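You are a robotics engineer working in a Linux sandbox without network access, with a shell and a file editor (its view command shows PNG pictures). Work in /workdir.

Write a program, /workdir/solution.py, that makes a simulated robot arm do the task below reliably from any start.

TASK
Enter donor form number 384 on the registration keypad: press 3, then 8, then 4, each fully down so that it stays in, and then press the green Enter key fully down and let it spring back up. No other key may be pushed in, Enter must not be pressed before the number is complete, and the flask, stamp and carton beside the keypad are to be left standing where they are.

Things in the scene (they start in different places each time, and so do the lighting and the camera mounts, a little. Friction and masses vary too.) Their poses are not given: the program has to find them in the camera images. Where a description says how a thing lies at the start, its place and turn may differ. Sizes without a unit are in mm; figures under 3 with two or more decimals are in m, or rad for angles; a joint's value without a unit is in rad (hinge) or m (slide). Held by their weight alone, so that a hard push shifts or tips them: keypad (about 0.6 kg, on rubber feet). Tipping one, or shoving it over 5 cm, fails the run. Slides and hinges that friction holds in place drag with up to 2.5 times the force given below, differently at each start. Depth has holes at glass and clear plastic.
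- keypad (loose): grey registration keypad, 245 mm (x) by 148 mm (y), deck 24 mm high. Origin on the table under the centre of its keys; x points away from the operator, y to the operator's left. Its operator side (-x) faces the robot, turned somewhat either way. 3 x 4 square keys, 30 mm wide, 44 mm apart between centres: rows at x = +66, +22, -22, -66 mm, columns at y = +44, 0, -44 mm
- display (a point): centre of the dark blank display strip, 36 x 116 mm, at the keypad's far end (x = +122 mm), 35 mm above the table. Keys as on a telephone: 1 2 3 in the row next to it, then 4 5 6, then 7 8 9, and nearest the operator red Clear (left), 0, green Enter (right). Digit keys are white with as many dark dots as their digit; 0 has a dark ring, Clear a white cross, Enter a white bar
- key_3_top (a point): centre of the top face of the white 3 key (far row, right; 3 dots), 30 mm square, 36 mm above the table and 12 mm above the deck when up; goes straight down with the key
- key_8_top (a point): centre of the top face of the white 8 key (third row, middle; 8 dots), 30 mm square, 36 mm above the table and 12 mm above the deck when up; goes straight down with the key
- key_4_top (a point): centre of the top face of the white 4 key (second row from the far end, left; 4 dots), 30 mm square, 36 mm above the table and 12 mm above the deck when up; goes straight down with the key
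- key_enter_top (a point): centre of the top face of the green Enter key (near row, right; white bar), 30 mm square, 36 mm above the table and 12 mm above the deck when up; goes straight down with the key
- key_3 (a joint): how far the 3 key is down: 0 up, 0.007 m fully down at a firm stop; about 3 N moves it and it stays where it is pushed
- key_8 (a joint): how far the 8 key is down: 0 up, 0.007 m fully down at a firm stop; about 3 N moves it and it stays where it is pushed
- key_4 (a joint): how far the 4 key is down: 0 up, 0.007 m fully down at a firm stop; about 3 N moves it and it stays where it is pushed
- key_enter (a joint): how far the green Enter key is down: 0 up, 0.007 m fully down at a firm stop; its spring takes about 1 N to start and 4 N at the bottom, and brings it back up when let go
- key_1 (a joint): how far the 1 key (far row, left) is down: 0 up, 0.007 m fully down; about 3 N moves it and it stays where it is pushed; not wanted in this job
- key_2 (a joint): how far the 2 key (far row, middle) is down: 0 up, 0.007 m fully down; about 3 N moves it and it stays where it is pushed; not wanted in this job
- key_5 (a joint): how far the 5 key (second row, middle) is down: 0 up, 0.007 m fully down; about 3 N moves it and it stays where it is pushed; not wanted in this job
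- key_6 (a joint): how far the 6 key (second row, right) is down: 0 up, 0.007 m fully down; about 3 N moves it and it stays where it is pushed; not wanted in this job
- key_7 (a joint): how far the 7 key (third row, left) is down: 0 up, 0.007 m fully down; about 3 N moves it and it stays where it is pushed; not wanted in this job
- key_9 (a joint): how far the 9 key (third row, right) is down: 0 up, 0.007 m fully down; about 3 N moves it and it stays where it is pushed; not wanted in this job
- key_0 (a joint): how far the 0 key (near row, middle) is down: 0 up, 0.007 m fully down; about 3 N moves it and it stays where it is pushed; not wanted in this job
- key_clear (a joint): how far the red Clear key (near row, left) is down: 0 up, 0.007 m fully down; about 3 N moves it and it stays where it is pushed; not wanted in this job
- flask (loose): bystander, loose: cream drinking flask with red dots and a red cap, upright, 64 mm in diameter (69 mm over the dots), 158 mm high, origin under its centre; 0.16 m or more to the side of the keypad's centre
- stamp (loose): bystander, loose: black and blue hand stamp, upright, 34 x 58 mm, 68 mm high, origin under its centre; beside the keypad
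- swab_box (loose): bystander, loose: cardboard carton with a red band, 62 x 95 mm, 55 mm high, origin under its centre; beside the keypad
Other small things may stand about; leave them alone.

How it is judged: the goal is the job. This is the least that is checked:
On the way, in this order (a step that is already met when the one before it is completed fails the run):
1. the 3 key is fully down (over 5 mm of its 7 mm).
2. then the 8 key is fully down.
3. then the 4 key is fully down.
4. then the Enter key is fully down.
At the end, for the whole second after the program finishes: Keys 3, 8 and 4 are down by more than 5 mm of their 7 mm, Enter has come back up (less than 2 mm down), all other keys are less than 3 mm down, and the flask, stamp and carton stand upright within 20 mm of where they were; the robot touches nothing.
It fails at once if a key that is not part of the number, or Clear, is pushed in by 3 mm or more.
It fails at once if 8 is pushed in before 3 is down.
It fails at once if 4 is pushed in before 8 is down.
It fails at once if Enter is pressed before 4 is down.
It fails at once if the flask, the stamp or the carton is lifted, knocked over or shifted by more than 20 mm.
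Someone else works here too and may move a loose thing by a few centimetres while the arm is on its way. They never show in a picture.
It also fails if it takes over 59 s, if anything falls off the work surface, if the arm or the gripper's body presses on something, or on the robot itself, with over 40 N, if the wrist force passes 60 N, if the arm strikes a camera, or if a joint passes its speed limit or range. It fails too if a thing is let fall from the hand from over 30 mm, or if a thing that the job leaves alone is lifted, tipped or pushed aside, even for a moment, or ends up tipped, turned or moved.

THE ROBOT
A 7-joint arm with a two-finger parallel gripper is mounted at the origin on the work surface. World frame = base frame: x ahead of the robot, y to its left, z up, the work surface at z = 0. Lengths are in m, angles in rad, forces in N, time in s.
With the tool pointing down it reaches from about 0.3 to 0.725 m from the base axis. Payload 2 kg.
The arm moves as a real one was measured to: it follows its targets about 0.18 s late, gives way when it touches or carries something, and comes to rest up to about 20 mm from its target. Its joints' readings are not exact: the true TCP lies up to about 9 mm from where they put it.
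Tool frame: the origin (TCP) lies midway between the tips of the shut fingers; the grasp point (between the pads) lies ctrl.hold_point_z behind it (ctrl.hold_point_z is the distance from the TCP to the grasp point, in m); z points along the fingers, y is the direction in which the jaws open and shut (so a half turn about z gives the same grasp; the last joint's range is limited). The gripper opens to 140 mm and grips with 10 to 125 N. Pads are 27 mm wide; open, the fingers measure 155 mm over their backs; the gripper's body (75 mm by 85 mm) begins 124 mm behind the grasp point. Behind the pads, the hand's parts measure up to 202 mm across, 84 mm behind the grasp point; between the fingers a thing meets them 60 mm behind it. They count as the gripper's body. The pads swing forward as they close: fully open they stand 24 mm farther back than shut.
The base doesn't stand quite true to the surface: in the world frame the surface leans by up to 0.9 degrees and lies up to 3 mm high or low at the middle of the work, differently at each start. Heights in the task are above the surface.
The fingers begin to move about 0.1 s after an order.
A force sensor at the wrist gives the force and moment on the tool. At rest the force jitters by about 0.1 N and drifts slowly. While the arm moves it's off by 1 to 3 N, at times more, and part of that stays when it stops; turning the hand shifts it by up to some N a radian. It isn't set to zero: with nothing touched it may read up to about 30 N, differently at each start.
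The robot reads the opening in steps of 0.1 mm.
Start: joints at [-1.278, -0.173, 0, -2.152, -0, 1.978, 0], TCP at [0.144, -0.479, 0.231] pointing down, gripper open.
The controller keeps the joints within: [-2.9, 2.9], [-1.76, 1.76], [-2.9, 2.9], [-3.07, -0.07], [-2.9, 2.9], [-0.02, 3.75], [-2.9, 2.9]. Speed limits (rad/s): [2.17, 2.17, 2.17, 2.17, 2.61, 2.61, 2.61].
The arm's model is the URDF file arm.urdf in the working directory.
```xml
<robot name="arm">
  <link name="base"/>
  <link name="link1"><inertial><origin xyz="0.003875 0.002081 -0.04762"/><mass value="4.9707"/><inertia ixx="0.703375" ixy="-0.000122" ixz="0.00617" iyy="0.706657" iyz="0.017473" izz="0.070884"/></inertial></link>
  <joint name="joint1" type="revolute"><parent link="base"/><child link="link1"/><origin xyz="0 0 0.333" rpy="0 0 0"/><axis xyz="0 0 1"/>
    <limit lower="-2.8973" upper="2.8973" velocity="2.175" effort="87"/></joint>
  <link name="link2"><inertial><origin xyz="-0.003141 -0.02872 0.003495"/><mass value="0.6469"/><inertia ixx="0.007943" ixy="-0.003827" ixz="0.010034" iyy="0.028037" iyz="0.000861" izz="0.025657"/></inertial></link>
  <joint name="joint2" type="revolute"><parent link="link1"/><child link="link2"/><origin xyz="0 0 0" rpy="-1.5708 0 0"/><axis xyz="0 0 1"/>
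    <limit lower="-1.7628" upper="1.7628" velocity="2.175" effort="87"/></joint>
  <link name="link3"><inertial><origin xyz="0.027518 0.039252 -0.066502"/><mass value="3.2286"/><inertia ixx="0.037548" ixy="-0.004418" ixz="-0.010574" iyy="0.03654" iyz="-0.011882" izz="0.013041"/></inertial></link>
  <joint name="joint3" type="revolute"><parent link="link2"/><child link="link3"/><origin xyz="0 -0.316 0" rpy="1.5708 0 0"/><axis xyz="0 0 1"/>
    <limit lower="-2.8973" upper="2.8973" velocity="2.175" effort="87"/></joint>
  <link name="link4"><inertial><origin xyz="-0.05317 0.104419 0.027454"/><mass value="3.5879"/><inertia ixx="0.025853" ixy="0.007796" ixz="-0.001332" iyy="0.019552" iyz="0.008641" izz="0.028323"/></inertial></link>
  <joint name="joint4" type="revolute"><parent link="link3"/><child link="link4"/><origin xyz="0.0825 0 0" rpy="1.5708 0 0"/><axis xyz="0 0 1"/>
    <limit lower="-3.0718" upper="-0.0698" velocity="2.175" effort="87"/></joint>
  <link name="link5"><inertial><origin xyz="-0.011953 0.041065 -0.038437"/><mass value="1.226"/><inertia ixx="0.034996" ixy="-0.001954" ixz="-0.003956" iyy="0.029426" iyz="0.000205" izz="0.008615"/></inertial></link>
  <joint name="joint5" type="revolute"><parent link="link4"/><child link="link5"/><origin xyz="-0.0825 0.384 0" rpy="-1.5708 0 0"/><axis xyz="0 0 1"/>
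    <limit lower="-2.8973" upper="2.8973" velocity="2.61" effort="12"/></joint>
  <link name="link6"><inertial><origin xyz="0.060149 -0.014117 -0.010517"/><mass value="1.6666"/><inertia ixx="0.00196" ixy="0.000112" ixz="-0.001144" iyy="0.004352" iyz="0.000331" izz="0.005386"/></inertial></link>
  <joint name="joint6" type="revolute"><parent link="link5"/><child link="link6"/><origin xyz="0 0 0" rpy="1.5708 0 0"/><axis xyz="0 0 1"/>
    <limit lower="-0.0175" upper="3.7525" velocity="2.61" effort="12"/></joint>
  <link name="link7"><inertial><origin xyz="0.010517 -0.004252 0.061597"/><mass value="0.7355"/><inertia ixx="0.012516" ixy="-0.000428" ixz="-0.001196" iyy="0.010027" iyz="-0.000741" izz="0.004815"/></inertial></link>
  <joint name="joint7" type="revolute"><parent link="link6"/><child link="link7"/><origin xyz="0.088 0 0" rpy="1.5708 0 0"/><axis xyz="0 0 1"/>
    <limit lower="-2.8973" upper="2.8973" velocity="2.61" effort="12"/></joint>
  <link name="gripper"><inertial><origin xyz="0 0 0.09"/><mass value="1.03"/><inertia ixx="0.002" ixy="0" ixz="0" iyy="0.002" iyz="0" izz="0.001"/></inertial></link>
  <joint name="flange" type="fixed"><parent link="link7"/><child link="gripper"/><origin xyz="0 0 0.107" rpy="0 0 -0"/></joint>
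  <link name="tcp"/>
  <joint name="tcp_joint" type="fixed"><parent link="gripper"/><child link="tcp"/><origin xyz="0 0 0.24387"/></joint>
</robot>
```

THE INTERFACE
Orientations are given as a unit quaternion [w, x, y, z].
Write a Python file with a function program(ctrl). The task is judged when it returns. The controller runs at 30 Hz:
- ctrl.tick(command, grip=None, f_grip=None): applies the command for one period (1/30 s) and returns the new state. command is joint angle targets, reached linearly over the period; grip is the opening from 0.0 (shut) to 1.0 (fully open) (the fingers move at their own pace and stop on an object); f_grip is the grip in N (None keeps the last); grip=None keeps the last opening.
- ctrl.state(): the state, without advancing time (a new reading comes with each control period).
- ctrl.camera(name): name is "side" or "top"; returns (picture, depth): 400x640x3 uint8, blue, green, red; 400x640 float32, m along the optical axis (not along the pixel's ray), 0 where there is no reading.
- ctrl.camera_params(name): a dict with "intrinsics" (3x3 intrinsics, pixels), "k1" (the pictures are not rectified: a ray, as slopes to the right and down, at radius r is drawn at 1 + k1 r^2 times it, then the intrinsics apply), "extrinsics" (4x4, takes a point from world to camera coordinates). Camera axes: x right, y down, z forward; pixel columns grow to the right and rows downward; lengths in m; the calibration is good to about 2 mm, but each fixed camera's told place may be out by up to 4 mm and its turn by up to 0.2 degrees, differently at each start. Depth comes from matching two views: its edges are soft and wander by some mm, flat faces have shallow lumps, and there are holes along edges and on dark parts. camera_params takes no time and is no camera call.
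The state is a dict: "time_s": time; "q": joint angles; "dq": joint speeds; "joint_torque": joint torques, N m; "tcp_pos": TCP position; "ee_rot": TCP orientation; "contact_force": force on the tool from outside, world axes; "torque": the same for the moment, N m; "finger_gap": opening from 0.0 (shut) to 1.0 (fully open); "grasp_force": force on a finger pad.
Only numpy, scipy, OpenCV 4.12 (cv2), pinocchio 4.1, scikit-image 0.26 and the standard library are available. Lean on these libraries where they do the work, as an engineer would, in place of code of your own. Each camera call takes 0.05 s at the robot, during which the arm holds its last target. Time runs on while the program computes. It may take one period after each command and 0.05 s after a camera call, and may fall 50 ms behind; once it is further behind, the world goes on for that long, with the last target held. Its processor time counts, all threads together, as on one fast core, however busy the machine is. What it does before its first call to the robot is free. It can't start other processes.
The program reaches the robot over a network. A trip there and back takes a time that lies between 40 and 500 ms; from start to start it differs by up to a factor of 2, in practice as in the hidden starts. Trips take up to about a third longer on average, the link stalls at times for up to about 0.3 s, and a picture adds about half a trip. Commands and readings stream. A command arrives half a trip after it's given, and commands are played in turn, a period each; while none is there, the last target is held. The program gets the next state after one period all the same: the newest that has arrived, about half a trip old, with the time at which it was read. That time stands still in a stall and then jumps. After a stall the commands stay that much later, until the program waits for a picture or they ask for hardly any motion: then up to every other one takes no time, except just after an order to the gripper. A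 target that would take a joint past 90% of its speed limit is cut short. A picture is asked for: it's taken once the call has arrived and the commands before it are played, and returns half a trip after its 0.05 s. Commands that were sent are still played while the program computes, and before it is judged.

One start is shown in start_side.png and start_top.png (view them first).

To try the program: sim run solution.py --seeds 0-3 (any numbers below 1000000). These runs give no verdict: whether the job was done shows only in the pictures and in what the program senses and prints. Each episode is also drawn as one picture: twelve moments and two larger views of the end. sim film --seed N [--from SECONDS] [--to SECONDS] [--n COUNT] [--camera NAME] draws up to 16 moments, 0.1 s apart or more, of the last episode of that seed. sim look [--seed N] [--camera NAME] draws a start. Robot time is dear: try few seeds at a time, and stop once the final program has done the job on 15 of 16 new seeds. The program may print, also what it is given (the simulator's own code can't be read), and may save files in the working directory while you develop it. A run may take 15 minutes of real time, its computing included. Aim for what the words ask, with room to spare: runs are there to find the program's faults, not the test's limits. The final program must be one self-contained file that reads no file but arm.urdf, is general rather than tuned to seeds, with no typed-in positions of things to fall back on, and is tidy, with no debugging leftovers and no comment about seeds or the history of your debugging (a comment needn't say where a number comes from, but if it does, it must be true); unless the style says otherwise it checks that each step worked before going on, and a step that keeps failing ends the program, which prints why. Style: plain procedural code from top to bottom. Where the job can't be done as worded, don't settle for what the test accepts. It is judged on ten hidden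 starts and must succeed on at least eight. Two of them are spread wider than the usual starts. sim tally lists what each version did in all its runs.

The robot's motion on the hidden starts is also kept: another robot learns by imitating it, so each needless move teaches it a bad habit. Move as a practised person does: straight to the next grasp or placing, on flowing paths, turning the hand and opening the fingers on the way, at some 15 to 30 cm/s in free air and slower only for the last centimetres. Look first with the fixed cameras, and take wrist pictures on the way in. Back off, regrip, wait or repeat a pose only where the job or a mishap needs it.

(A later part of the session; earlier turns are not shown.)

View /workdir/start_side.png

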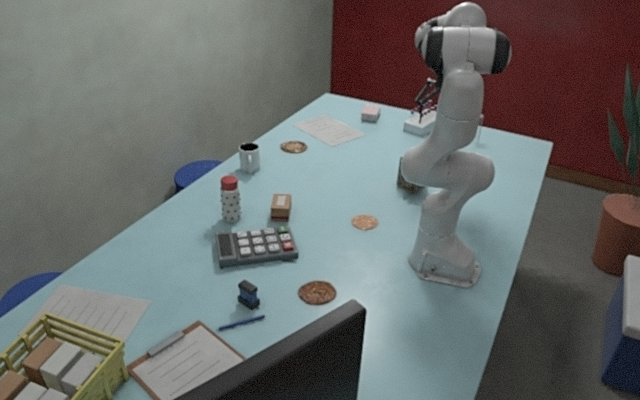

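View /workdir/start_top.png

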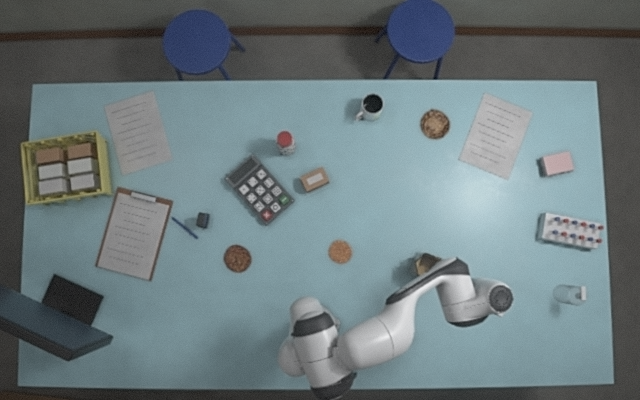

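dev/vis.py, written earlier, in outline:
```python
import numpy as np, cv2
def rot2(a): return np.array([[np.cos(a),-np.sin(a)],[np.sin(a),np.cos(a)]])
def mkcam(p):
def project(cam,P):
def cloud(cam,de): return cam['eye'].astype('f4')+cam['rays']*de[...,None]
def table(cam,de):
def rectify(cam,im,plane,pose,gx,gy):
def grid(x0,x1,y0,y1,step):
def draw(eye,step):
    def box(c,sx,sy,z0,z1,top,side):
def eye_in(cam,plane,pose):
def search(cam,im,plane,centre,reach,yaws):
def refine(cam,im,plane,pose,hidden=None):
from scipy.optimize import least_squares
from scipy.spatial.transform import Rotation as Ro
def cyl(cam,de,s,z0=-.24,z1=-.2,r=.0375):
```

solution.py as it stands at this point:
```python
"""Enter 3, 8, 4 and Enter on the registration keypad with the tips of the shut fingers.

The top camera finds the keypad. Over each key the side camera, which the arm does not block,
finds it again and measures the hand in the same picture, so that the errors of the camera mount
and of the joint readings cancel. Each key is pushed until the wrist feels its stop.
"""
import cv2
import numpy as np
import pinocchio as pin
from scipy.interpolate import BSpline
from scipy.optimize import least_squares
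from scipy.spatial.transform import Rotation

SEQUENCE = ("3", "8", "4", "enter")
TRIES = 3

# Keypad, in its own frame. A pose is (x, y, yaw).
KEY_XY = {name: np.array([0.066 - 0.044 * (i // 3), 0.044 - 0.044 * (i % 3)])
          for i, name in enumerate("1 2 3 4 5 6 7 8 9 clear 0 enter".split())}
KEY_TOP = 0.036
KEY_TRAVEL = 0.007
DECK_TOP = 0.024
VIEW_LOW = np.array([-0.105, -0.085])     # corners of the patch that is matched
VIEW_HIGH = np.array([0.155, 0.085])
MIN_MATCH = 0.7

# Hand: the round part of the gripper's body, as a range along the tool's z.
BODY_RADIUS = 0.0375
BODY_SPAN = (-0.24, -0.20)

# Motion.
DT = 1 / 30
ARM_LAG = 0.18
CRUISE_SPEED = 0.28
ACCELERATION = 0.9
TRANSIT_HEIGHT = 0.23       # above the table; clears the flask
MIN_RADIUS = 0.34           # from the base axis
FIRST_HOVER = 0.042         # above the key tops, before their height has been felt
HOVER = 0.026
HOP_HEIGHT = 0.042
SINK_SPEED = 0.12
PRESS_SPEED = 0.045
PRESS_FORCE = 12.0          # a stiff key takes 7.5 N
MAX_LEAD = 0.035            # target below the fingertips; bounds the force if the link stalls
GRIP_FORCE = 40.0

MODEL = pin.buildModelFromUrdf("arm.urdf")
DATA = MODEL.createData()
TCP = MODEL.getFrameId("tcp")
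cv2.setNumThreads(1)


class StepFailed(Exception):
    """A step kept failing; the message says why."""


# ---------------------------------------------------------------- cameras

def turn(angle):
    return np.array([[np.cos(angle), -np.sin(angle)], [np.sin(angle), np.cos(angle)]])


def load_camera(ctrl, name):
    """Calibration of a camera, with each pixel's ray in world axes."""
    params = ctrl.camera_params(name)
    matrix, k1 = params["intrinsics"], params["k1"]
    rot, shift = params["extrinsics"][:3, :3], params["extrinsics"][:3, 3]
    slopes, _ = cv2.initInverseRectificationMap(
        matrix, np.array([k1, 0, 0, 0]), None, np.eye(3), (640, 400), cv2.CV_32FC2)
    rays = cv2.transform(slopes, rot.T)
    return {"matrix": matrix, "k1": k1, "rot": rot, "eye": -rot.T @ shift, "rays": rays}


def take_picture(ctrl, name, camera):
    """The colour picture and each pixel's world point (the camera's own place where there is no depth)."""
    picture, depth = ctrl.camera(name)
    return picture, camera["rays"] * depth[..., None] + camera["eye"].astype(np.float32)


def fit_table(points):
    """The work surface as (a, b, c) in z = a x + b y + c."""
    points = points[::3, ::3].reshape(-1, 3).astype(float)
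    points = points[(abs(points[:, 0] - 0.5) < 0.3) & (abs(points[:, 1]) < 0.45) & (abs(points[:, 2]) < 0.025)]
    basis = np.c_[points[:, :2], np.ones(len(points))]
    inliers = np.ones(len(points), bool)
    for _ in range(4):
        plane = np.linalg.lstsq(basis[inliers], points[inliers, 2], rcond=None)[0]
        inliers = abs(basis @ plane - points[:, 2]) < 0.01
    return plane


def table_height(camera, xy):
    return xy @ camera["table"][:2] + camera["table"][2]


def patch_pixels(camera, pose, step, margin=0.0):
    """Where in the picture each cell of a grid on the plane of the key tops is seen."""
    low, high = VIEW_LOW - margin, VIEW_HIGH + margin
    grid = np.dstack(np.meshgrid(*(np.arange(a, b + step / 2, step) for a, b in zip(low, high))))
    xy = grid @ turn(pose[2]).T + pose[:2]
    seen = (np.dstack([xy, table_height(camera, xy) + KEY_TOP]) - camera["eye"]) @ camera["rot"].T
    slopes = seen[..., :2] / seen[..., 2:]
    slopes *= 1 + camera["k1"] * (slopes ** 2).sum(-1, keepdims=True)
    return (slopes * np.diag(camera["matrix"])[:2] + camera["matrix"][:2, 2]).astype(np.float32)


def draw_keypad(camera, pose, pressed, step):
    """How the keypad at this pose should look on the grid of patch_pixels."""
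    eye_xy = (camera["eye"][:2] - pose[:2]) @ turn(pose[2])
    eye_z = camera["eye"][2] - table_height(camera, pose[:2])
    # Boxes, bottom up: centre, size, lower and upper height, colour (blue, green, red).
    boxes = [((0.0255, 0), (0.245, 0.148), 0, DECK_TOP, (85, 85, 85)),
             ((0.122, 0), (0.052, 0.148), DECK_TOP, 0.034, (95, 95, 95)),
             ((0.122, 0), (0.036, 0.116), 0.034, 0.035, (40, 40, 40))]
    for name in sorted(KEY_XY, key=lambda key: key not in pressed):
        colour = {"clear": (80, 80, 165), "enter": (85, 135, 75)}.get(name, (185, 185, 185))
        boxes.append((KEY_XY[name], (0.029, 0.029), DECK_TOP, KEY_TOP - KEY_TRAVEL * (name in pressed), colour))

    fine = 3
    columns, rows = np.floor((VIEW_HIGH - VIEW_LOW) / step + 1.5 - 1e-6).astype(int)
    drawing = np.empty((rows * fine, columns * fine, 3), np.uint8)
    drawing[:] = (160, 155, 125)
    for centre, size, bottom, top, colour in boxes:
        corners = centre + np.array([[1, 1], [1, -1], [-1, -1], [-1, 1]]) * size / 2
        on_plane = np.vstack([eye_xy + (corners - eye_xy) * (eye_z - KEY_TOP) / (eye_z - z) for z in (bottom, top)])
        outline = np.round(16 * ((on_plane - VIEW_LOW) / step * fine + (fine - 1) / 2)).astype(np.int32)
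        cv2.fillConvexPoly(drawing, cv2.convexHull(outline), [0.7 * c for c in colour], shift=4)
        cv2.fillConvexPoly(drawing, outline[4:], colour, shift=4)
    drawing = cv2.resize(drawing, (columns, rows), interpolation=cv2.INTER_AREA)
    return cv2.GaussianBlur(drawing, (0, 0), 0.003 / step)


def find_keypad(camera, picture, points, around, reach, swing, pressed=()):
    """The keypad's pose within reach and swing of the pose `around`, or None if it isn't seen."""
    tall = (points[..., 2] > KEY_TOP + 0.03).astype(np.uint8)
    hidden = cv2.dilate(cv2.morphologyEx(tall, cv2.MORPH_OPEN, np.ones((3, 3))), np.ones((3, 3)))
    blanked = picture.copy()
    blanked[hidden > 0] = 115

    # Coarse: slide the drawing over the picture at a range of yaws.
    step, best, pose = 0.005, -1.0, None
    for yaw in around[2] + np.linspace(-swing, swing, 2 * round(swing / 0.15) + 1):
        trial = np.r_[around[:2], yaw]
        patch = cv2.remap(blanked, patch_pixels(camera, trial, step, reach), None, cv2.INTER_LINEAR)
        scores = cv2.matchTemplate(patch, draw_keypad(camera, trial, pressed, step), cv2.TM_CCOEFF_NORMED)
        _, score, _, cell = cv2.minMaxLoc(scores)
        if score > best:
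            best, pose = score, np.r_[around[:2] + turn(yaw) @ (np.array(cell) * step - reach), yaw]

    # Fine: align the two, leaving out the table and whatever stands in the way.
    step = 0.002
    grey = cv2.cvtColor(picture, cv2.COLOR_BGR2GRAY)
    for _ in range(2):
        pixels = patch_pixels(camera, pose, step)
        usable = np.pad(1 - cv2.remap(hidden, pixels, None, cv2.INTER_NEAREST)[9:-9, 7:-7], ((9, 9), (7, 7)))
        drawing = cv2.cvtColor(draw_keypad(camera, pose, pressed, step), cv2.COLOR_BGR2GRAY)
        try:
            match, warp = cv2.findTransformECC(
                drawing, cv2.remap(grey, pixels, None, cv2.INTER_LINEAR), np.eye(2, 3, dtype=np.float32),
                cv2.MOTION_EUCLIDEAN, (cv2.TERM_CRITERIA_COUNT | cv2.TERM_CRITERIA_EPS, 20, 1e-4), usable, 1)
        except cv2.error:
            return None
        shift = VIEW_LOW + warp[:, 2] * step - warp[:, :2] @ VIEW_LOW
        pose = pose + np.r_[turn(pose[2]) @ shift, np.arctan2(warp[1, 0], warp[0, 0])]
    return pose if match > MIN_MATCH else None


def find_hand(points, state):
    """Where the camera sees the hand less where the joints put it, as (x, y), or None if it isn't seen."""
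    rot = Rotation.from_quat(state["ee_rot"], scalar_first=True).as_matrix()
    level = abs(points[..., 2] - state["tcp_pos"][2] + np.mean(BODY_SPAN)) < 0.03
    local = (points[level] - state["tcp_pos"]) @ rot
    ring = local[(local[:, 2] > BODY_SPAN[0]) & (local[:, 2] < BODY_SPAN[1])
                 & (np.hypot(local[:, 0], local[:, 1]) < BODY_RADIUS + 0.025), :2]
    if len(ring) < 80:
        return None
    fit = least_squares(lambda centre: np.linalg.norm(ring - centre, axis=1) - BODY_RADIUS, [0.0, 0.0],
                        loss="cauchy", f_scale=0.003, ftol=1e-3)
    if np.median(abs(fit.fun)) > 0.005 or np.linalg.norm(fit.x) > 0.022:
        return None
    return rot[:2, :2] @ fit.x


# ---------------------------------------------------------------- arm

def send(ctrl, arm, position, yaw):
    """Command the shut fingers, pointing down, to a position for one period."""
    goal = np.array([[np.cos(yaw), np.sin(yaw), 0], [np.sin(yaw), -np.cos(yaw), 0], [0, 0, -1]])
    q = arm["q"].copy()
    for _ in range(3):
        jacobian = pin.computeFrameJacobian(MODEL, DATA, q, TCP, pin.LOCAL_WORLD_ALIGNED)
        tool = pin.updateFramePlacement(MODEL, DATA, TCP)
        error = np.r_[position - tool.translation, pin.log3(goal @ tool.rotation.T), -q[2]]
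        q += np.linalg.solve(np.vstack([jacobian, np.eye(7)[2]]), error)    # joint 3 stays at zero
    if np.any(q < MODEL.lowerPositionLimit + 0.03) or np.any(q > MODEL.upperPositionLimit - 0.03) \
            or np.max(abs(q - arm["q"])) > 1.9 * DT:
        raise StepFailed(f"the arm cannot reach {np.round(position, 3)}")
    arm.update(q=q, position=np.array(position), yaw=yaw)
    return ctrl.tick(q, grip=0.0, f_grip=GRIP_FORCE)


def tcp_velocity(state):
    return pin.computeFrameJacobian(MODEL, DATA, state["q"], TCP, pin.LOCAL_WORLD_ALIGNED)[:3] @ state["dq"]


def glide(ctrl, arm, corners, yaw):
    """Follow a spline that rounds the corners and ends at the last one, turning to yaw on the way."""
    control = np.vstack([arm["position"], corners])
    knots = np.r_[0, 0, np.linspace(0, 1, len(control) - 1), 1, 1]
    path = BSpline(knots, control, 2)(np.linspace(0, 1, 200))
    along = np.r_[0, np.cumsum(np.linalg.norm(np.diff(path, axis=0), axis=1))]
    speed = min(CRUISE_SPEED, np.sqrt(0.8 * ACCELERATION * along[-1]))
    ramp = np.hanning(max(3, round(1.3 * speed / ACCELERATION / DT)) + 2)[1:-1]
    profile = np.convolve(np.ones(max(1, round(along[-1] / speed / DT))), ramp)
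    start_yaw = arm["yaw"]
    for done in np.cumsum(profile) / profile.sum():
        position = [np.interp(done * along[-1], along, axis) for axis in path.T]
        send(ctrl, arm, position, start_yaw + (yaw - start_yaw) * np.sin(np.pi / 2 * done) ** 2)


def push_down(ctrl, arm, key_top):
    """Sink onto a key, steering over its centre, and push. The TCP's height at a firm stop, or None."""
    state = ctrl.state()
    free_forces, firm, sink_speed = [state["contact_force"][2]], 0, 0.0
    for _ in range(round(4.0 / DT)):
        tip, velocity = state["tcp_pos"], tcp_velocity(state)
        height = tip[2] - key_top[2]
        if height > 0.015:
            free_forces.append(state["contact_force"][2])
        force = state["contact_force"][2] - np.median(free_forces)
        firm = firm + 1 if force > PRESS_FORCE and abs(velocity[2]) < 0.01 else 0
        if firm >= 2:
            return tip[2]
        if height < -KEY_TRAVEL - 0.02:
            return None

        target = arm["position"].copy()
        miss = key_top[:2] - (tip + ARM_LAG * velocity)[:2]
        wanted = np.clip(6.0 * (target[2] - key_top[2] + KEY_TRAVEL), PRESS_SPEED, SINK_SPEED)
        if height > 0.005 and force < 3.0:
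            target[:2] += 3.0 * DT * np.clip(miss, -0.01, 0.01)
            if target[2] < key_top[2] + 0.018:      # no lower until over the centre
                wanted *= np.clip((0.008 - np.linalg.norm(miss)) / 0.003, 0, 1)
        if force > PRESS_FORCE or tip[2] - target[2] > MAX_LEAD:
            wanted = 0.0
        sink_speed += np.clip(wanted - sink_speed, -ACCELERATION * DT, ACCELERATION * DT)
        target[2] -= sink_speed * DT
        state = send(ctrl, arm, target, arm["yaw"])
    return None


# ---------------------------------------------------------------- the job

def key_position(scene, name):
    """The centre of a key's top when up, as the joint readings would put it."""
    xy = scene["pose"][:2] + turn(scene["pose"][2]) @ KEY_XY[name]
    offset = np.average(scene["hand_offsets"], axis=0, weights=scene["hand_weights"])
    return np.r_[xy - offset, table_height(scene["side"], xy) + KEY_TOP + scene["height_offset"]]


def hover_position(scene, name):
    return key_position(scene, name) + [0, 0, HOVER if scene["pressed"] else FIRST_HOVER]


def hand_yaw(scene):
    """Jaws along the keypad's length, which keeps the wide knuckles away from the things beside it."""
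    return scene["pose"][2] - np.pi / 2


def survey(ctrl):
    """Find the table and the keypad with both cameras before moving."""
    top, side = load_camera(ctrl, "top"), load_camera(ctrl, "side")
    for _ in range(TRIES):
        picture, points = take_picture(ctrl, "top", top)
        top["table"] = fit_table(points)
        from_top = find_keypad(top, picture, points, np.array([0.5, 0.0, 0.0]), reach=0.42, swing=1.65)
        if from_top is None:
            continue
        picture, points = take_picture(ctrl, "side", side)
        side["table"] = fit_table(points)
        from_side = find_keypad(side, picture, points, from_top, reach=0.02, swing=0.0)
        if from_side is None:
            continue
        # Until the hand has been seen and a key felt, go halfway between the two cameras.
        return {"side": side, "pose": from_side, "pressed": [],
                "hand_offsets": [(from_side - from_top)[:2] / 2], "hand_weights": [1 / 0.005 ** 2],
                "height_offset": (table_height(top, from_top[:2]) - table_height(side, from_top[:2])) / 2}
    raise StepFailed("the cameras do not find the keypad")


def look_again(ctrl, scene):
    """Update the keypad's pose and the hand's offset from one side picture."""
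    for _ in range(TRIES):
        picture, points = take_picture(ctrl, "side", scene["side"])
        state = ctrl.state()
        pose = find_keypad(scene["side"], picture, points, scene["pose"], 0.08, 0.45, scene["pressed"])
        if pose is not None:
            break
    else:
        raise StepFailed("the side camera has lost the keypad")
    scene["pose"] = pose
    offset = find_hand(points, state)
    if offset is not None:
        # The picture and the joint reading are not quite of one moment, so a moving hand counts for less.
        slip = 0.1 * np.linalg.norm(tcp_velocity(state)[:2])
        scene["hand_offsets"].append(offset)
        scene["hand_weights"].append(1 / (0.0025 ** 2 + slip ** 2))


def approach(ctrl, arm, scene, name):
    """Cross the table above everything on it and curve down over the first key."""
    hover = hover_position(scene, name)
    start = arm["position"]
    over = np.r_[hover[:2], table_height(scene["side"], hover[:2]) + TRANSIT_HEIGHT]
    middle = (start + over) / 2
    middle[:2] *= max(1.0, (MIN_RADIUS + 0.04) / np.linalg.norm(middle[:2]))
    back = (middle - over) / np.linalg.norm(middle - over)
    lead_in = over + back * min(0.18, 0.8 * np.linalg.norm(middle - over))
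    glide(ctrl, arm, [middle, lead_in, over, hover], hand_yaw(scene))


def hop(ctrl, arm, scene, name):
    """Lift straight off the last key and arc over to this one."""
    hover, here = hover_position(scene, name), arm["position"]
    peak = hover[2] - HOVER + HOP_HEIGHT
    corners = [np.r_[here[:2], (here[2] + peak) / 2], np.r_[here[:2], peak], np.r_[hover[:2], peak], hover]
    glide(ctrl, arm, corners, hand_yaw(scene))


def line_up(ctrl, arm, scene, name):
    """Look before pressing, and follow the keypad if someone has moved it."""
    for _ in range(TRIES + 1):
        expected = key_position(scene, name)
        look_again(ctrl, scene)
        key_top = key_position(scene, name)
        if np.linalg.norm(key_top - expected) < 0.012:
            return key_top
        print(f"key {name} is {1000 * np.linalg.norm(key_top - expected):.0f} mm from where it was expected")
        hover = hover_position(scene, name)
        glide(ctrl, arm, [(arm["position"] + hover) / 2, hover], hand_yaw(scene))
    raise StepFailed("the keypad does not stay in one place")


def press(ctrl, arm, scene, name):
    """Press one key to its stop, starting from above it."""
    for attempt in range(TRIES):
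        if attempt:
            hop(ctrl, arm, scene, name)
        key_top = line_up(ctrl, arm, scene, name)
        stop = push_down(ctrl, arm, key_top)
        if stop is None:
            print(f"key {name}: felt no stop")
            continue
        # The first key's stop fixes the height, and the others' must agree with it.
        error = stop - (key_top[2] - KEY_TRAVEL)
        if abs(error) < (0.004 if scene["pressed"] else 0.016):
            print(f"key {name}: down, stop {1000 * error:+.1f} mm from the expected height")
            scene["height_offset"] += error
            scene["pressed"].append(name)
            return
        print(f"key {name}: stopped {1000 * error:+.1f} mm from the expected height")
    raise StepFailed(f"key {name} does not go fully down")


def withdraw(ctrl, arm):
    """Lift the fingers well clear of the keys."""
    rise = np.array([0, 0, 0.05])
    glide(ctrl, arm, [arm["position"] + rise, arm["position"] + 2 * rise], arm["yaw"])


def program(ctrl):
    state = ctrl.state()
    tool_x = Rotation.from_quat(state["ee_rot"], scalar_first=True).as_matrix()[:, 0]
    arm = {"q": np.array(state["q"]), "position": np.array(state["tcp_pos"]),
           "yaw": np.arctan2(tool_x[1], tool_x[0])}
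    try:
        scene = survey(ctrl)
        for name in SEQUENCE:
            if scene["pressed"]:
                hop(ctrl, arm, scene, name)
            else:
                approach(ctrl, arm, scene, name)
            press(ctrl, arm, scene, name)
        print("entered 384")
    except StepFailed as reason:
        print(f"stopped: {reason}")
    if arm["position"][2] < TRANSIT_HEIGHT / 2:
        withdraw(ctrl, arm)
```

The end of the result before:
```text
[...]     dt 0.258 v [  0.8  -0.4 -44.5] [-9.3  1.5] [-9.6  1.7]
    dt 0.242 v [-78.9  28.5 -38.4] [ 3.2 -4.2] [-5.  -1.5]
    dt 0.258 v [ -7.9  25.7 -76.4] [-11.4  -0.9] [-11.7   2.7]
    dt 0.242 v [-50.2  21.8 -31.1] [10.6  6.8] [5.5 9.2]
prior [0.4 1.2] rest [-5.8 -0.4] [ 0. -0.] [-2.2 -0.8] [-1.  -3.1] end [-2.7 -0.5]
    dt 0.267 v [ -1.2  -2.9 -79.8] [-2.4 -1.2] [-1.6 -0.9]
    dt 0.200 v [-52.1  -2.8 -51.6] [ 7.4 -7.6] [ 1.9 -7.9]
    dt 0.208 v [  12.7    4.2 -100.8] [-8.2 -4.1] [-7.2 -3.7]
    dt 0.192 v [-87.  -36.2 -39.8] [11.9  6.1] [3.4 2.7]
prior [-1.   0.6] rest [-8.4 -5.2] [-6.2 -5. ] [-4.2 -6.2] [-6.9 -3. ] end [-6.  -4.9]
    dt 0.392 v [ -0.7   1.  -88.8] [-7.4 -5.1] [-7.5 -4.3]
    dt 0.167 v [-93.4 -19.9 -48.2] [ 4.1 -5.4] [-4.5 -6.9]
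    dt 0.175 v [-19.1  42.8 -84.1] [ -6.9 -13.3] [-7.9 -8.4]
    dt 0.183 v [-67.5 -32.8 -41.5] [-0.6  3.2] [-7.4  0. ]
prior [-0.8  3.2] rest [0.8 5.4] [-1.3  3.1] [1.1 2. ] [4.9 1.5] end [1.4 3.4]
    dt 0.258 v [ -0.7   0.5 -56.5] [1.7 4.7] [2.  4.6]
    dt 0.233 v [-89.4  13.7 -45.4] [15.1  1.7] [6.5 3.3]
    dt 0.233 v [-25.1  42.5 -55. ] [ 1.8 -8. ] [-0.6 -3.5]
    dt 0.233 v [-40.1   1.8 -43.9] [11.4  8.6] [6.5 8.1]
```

```bash
cd /workdir; cat > dev/a6.py <<'E'
import pickle,glob,sys,time; sys.path.insert(0,'.'); sys.path.insert(0,'dev')
from solution import *
import vis
np.set_printoptions(precision=1,suppress=True,linewidth=220)
r=[]
for f in sorted(glob.glob('data/r_*'))[-int(sys.argv[1]):]:
    L=pickle.load(open(f,'rb'))
    class C:
        def camera_params(s,n): return L['params'][n]
    cam=load_camera(C(),'side'); vc=vis.mkcam(L['params']['side'])
    pts=lambda de: cam['rays']*de[...,None]+cam['eye'].astype('f4')
    S=[p for p in L['pics'] if p[0]=='side']; cam['table']=fit_table(pts(S[0][2][1]))
    off=[e[3] for e in L['ev'] if e[0]=='find_hand'][0]
    e=[e for e in L['ev'] if e[0]=='push_down'][-1]
    dz=table_height(cam,e[4][:2])+.029-e[3]
    _,_,(im,de),s=S[-1]; im=cv2.addWeighted(im,.5,S[-2][2][0],.5,0)
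    R=Rotation.from_quat(s['ee_rot'],scalar_first=True).as_matrix(); p=s['tcp_pos']+np.r_[off,dz]
    u,v=vis.project(vc,p); a,b=int(u)-13,int(v)-22; k=14
    I=cv2.resize(im[b:b+32,a:a+26],None,fx=k,fy=k,interpolation=cv2.INTER_CUBIC); I=cv2.convertScaleAbs(I,alpha=1.4)
    B=np.array([[x,y,z] for x in(-.0135,.0135) for y in(-.0075,.0075) for z in(0,-.06)])@R.T+p
    cv2.polylines(I,[cv2.convexHull(np.round((vis.project(vc,B)-[a,b]+.5)*k-.5).astype('i4'))],True,(0,255,255),1)
    print(off*1e3,dz*1e3); r.append(I)
cv2.imwrite('data/m.png',np.vstack([np.hstack(r[i:i+4]) for i in range(0,len(r),4)]))
E
python dev/a6.py 8
```

View /workdir/data/m.png

```text
[-5.7  0.2] -9.0107649877725
[-1.8 -2.8] -6.547620110205595
[-2.6  4. ] -3.462849970025092
[-3.8 -1.6] -6.041959655095897
[-9.3  1.5] 2.798092691409973
[-2.4 -1.2] -4.605885585023613
[-7.4 -5.1] -0.5641669089666499
[1.7 4.7] -13.730445830059484
```

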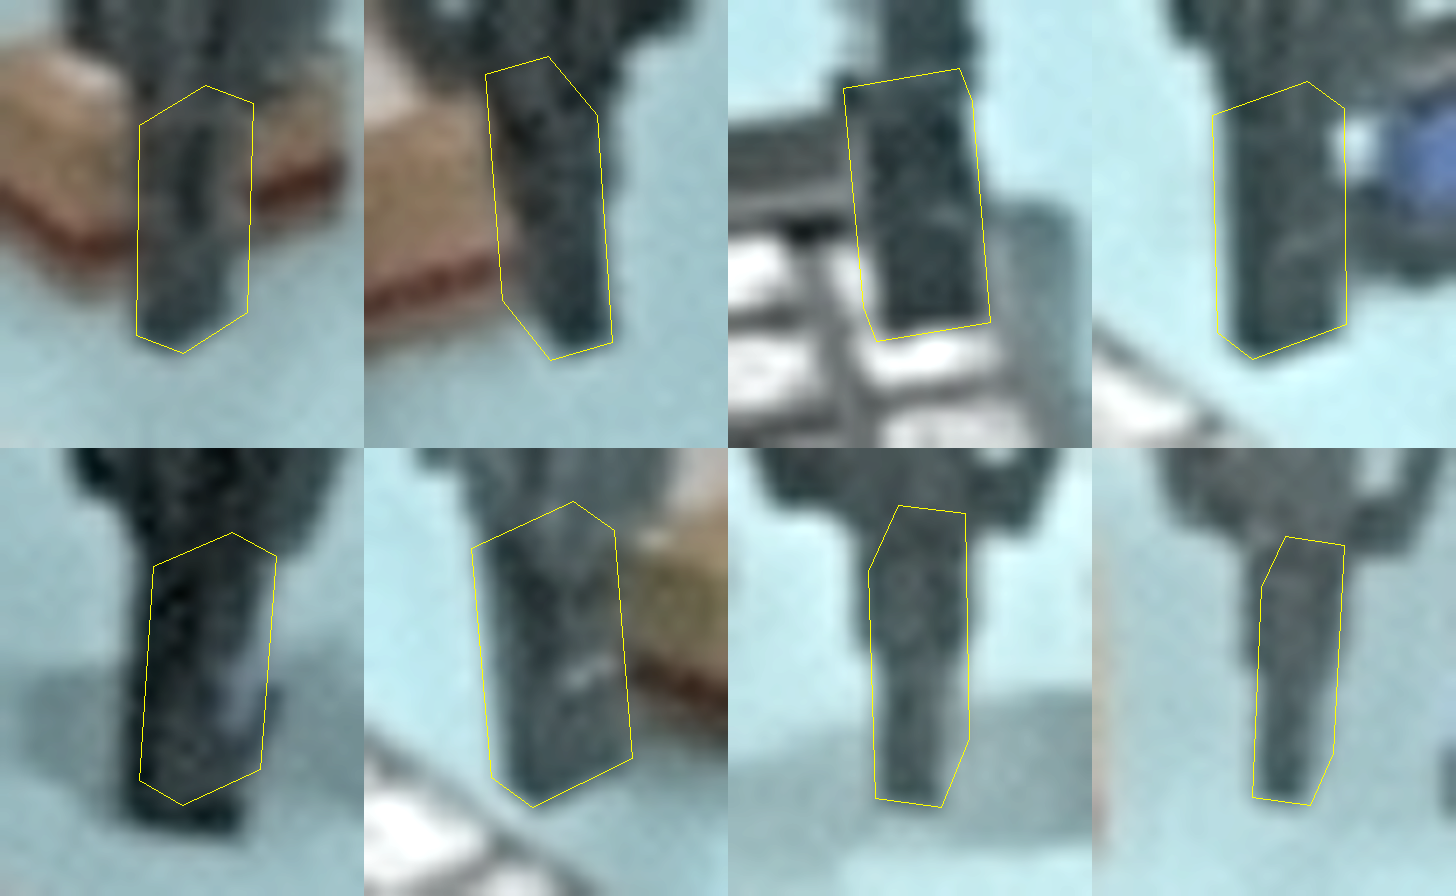

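```bash
cd /workdir; python - <<'E'
s=open('solution.py').read()
def rep(a,b):
    global s
    assert s.count(a)==1,a
    s=s.replace(a,b)
rep('''The top camera finds the keypad. Over each key the side camera, which the arm does not block,
finds it again and measures the hand in the same picture, so that the errors of the camera mount
and of the joint readings cancel. Each key is pushed until the wrist feels its stop.
''','''The top camera finds the keypad. Over each key the side camera, which the arm does not block,
finds it again. Over the first key that camera also measures the hand, so that the errors of its
mount and of the joint readings cancel. Each key is pushed until the wrist feels its stop.
''')
rep("MIN_RADIUS = 0.34           # from the base axis\n","MIN_RADIUS = 0.38           # from the base axis, halfway across the table\n")
rep("(MIN_RADIUS + 0.04)","MIN_RADIUS")
rep("MAX_LEAD = 0.035 ","MAX_LEAD = 0.045 ")
rep('''def find_hand(points, state):''','''def key_looks_down(camera, picture, pose, pressed, name):
    """Whether the picture around a key is more like the drawing with it down than with it up."""
    step = 0.002
    patch = cv2.remap(picture, patch_pixels(camera, pose, step), None, cv2.INTER_LINEAR)
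    centre, size = tuple((KEY_XY[name] - VIEW_LOW) / step), (23, 23)
    seen = cv2.getRectSubPix(patch, size, centre)
    up, down = (cv2.getRectSubPix(draw_keypad(camera, pose, keys, step), size, centre)
                for keys in (set(pressed) - {name}, set(pressed) | {name}))
    return cv2.matchTemplate(seen, down, cv2.TM_CCOEFF_NORMED).item() \\
        > cv2.matchTemplate(seen, up, cv2.TM_CCOEFF_NORMED).item()


def find_hand(points, state):''')
rep('''    free_forces, firm, sink_speed = [state["contact_force"][2]], 0, 0.0
''','''    free_forces, firm, sink_speed, last_reading = [state["contact_force"][2]], 0, 0.0, None
''')
rep('''        height = tip[2] - key_top[2]
''','''        height = tip[2] - key_top[2]
        fresh, last_reading = state["time_s"] != last_reading, state["time_s"]
''')
rep('''        firm = firm + 1 if force''','''        firm = firm + fresh if force''')
rep('''target[:2] += 3.0 * DT *''','''target[:2] += fresh * 3.0 * DT *''')
a=s.index("# ---------------------------------------------------------------- the job")
s=s[:a]+'''# ---------------------------------------------------------------- the job

def key_position(scene, name):
    """The centre of a key's top when up, as the joint readings would put it."""
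    xy = scene["pose"][:2] + turn(scene["pose"][2]) @ KEY_XY[name]
    return np.r_[xy - scene["hand_offset"], table_height(scene["side"], xy) + KEY_TOP + scene["height_offset"]]


def hover_position(scene, name):
    return key_position(scene, name) + [0, 0, HOVER if scene["pressed"] else FIRST_HOVER]


def hand_yaw(scene):
    return scene["pose"][2] + scene["hand_turn"]


def survey(ctrl):
    """Find the table and the keypad with both cameras before moving."""
    top, side = load_camera(ctrl, "top"), load_camera(ctrl, "side")
    for _ in range(TRIES):
        picture, points = take_picture(ctrl, "top", top)
        top["table"] = fit_table(points)
        from_top = find_keypad(top, picture, points, WORK_CENTRE, reach=0.42, swing=2.1)
        if from_top is None:
            continue
        picture, points = take_picture(ctrl, "side", side)
        side["table"] = fit_table(points)
        from_side = find_keypad(side, picture, points, from_top, reach=0.06, swing=0.15)
        if from_side is not None:
            break
    else:
        raise StepFailed("the cameras do not find the keypad")

    # Jaws along the keypad's length keep the wide knuckles away from the things beside it.
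    # Of the two ways to do that, take the nearer unless it brings joint 7 close to its limit.
    joint7 = np.arctan2(from_side[1], from_side[0]) - from_side[2] + np.pi / 2
    # Until the hand has been seen and a key felt, go halfway between the two cameras.
    return {"side": side, "pose": from_side, "pressed": [],
            "hand_turn": -np.pi / 2 if joint7 < 2.3 else np.pi / 2,
            "hand_offset": np.clip((from_side - from_top)[:2] / 2, -0.006, 0.006), "hand_seen": False,
            "height_offset": (table_height(top, from_top[:2]) - table_height(side, from_top[:2])) / 2}


def look_again(ctrl, scene):
    """Update the keypad's pose from a side picture, and return the picture."""
    for _ in range(TRIES):
        picture, points = take_picture(ctrl, "side", scene["side"])
        state = ctrl.state()
        # The picture is a little older than the reading, so this needs a hand that has come straight down.
        if not scene["hand_seen"]:
            scene["hand_seen"] = True
            offset = find_hand(points, state)
            if offset is None:
                print("the hand is not seen; relying on the joint readings")
            else:
                scene["hand_offset"] += 0.8 * (offset - scene["hand_offset"])
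        pose = find_keypad(scene["side"], picture, points, scene["pose"],
                           reach=0.08, swing=0.45, pressed=scene["pressed"])
        if pose is not None:
            scene["pose"] = pose
            return picture
    raise StepFailed("the side camera has lost the keypad")


def approach(ctrl, arm, scene, name):
    """Cross the table above everything on it, shutting the fingers, and curve down over the first key."""
    hover = hover_position(scene, name)
    over = np.r_[hover[:2], table_height(scene["side"], hover[:2]) + TRANSIT_HEIGHT]
    middle = (arm["position"] + over) / 2
    middle[:2] *= max(1.0, MIN_RADIUS / np.linalg.norm(middle[:2]))
    lead_in = over + (middle - over) * min(0.8, 0.18 / np.linalg.norm(middle - over))
    glide(ctrl, arm, [middle, lead_in, over, hover], hand_yaw(scene))
    if ctrl.state()["finger_gap"] > 0.03:
        raise StepFailed("the fingers do not shut")


def hop(ctrl, arm, scene, name):
    """Lift straight off the last key and arc over to this one."""
    hover, here = hover_position(scene, name), arm["position"]
    peak = hover[2] + HOP_RISE
    corners = [np.r_[here[:2], (here[2] + peak) / 2], np.r_[here[:2], peak], np.r_[hover[:2], peak], hover]
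    glide(ctrl, arm, corners, hand_yaw(scene))


def line_up(ctrl, arm, scene, name):
    """Look before pressing, and follow the keypad if someone has moved it."""
    for _ in range(TRIES + 1):
        before = scene["pose"]
        look_again(ctrl, scene)
        moved = np.linalg.norm((scene["pose"] - before) * [1, 1, np.linalg.norm(KEY_XY[name])])
        if moved < 0.005:
            return
        print(f"the keypad has moved by {1000 * moved:.0f} mm")
        hover = hover_position(scene, name)
        glide(ctrl, arm, [(arm["position"] + hover) / 2, hover], hand_yaw(scene))
    raise StepFailed("the keypad does not stay in one place")


def press(ctrl, arm, scene, name):
    """Press one key to its stop, starting from above it."""
    for attempt in range(TRIES):
        if attempt:
            hop(ctrl, arm, scene, name)
        line_up(ctrl, arm, scene, name)
        key_top = key_position(scene, name)
        stop = push_down(ctrl, arm, key_top)
        if stop is None:
            print(f"key {name}: felt no stop")
            continue
        # The first key's stop fixes the height, and the others' must agree with it.
        error = stop - (key_top[2] - KEY_TRAVEL)
        if abs(error) < (0.004 if scene["pressed"] else 0.018):
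            print(f"key {name}: down, stop {1000 * error:+.1f} mm from the expected height")
            scene["height_offset"] += error
            if name != "enter":
                scene["pressed"].append(name)
            return
        print(f"key {name}: held up {1000 * error:+.1f} mm from the expected height")
    raise StepFailed(f"key {name} does not go fully down")


def withdraw(ctrl, arm):
    """Lift the fingers well clear of the keys, unless they are high already."""
    here = arm["position"]
    if here[2] < PARK_HEIGHT - 0.01:
        clear = np.r_[here[:2], PARK_HEIGHT]
        glide(ctrl, arm, [(here + clear) / 2, clear], arm["yaw"])


def check_enter_is_up(ctrl, scene):
    for _ in range(TRIES):
        picture = look_again(ctrl, scene)
        if not key_looks_down(scene["side"], picture, scene["pose"], scene["pressed"], "enter"):
            return
    raise StepFailed("Enter does not look as if it has sprung back")


def program(ctrl):
    state = ctrl.state()
    tool_x = Rotation.from_quat(state["ee_rot"], scalar_first=True).as_matrix()[:, 0]
    arm = {"q": np.array(state["q"]), "position": np.array(state["tcp_pos"]),
           "yaw": np.arctan2(tool_x[1], tool_x[0])}
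    try:
        scene = survey(ctrl)
        approach(ctrl, arm, scene, SEQUENCE[0])
        press(ctrl, arm, scene, SEQUENCE[0])
        for name in SEQUENCE[1:]:
            hop(ctrl, arm, scene, name)
            press(ctrl, arm, scene, name)
        withdraw(ctrl, arm)
        check_enter_is_up(ctrl, scene)
        print("entered 384")
    except StepFailed as reason:
        print(f"stopped: {reason}")
        withdraw(ctrl, arm)
'''
rep("HOP_HEIGHT = 0.042\n","HOP_RISE = 0.016            # above the hover\n")
rep("MIN_RADIUS = 0.38 ","PARK_HEIGHT = 0.12\nMIN_RADIUS = 0.38 ")
rep("MIN_MATCH = 0.7\n","MIN_MATCH = 0.7\nWORK_CENTRE = np.array([0.5, 0.0, 0.0])   # middle of the arm's reach, which is searched all over\n")
open('solution.py','w').write(s)
E
cat > dev/a7.py <<'E'
import pickle,glob,sys,time; sys.path.insert(0,'.'); sys.path.insert(0,'dev')
from solution import *
np.set_printoptions(precision=2,suppress=True,linewidth=220)
rng=np.random.default_rng(0)
ecc=cv2.findTransformECC; last=[0]
def spy(*a): r=ecc(*a); last[0]=r[0]; return r
cv2.findTransformECC=spy
def fk(q): pin.framesForwardKinematics(MODEL,DATA,q); return DATA.oMf[TCP].translation.copy()
for f in sorted(glob.glob('data/r_*'))[-int(sys.argv[1]):]:
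    L=pickle.load(open(f,'rb'))
    class C:
        def camera_params(s,n): return L['params'][n]
    cam=load_camera(C(),'side')
    pts=lambda de: cam['rays']*de[...,None]+cam['eye'].astype('f4')
    S=[p for p in L['pics'] if p[0]=='side']; cam['table']=fit_table(pts(S[0][2][1]))
    ref=[e[3] for e in L['ev'] if e[0]=='find_keypad'][-1]
    bad=0; ms=[]
    for j,p in enumerate(S[1:5]):
        P=pts(p[2][1])
        for _ in range(12):
            a=rng.uniform(0,7); d=rng.uniform(.02,.065)
            r=find_keypad(cam,p[2][0],P,ref+[d*np.cos(a),d*np.sin(a),rng.uniform(-.4,.4)],.08,.45,SEQUENCE[:j])
            if r is None or np.linalg.norm((r-ref)*[1,1,.08])>.003: bad+=1; print('  bad',j,None if r is None else (r-ref)*1e3,last)
        ms.append(last[0])
    im=S[-1][2][0]
    print('bad',bad,'match',np.array(ms),'down:',[k for k in KEY_XY if key_looks_down(cam,im,ref,SEQUENCE[:3],k)],'lead',[int(1e3*(L['log'][e[2]-1][1]['tcp_pos'][2]-fk(L['log'][e[2]-1][0])[2])) for e in L['ev'] if e[0]=='push_down'])
E
python dev/a7.py 8
```

```text
bad 0 match [0.94 0.92 0.91 0.93] down: ['3', '4', '8'] lead [26, 18, 25, 22]
bad 0 match [0.91 0.9  0.86 0.91] down: ['3', '4', '8'] lead [26, 25, 25, 25]
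  bad 0 [-3.73 -0.21 15.12] [0.902814755271111]
  bad 0 [-3.76 -0.27 13.77] [0.9032489236201161]
  bad 0 [-3.73 -0.28 14.45] [0.9030645224066332]
  bad 0 [-3.76 -0.27 14.12] [0.9029500637703944]
  bad 0 [-3.76 -0.29 14.2 ] [0.9032694834668323]
  bad 0 [-3.75 -0.28 14.13] [0.9030273485479634]
  bad 0 [-3.76 -0.26 14.07] [0.9029032073390635]
  bad 0 [-3.73 -0.17 15.62] [0.9036679957086174]
  bad 0 [-3.7  -0.22 15.08] [0.9029337696704949]
  bad 0 [-3.77 -0.22 14.38] [0.9029807028746557]
  bad 0 [-3.71 -0.25 14.77] [0.9026700094649341]
  bad 0 [-3.78 -0.24 14.34] [0.9030131647759251]
  bad 1 [-3.22 -0.21 18.56] [0.882434144446312]
  bad 1 [-3.25 -0.23 18.26] [0.882291500335042]
  bad 1 [-3.27 -0.22 17.92] [0.882603416335601]
  bad 1 [-3.24 -0.25 18.41] [0.883032241490161]
  bad 1 [-3.28 -0.14 20.21] [0.8834368734397148]
  bad 1 [-3.29 -0.2  17.6 ] [0.8829974010924249]
  bad 1 [-3.21 -0.22 18.28] [0.8830458153792318]
  bad 1 [-3.19 -0.17 20.31] [0.8827174836449619]
  bad 1 [-3.28 -0.19 17.65] [0.8833472941939924]
  bad 1 [-3.25 -0.26 18.31] [0.8823903773448769]
  bad 1 [-3.26 -0.22 17.92] [0.8826759422443347]
  bad 1 [-3.24 -0.23 17.79] [0.8829084990817951]
  bad 2 [-3.19 -0.11 16.2 ] [0.8466433281727119]
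  bad 2 [-3.15 -0.04 16.23] [0.8455327663596979]
  bad 2 [-3.25 -0.09 14.39] [0.8460770441918656]
  bad 2 [-3.14 -0.08 17.13] [0.846082057216542]
  bad 2 [-3.18 -0.06 16.39] [0.846785610202497]
  bad 2 [-3.17 -0.07 17.27] [0.846005700772227]
  bad 2 [-3.25 -0.13 15.14] [0.8459026341527524]
  bad 2 [-3.15 -0.09 17.2 ] [0.8462325305877851]
  bad 2 [-3.15 -0.08 17.08] [0.8461883046573132]
  bad 2 [-3.17 -0.1  16.84] [0.8463980750857587]
  bad 2 [-3.16 -0.12 16.84] [0.8468461143673037]
  bad 2 [-3.14 -0.1  17.23] [0.8463845750435278]
bad 36 match [0.9  0.88 0.85 0.87] down: ['3', '4', '6', '8'] lead [27, 25, 25, 26]
bad 0 match [0.81 0.8  0.81 0.77] down: ['3', '4', '8'] lead [35, 27, 25, 26]
bad 0 match [0.83 0.83 0.81 0.81] down: ['3', '4', '8'] lead [23, 21, 25, 16]
bad 0 match [0.93 0.9  0.87 0.93] down: ['3', '4', '8'] lead [26, 25, 26, 25]
bad 0 match [0.85 0.81 0.84 0.8 ] down: ['3', '4', '8'] lead [26, 22, 24, 25]
bad 0 match [0.93 0.88 0.85 0.92] down: ['3', '4', '8'] lead [28, 24, 26, 25]
```

```bash
cd /workdir; cat > dev/a8.py <<'E'
import pickle,glob,sys,time; sys.path.insert(0,'.'); sys.path.insert(0,'dev')
from solution import *
np.set_printoptions(precision=1,suppress=True,linewidth=220)
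rows=[]
for f in [sorted(glob.glob('data/r_*'))[i] for i in (2,4,1)]:
    L=pickle.load(open(f,'rb'))
    class C:
        def camera_params(s,n): return L['params'][n]
    cam=load_camera(C(),'side')
    pts=lambda de: cam['rays']*de[...,None]+cam['eye'].astype('f4')
    S=[p for p in L['pics'] if p[0]=='side']; cam['table']=fit_table(pts(S[0][2][1]))
    ref=[e[3] for e in L['ev'] if e[0]=='find_keypad'][1]; r=[]
    for j,p in zip((0,0,1,2,3,3),S):
        P=pts(p[2][1]); q=find_keypad(cam,p[2][0],P,ref,.08,.45,SEQUENCE[:j]); print((q-ref)*1e3,end=' ')
        tall = (P[..., 2] > KEY_TOP + 0.03).astype(np.uint8)
        h = cv2.dilate(cv2.morphologyEx(tall, cv2.MORPH_OPEN, np.ones((3, 3))), np.ones((3, 3)))
        im=p[2][0].copy(); im[h>0,2]=160
        r.append(cv2.remap(im,patch_pixels(cam,ref,.0007),None,cv2.INTER_CUBIC).transpose(1,0,2)[::-1,::-1])
    print(); rows.append(np.hstack(r))
cv2.imwrite('data/m.png',np.vstack(rows))
E
python dev/a8.py
```

View /workdir/data/m.png

```text
[-0.   0.  -0.1] [ 0.  -0.   0.2] [0.5 0.  3.4] [0.6 0.2 2.6] [  3.7   0.3 -14.7] [  4.9   0.1 -15. ] 
[ 0.  -0.   0.2] [-0.3  0.4 -2.6] [-0.4  0.4 -1.3] [-0.5 -0.3 -8.9] [ 0.9 -0.   3.9] [ 0.7 -0.   0.8] 
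[ 0.  -0.   0.3] [-0.3  0.2 -1.9] [ 0.2  0.5 -2.1] [ 1.   0.1 -2.4] [ 0.9  0.5 -1.3] [1.6 0.6 2.9]
```

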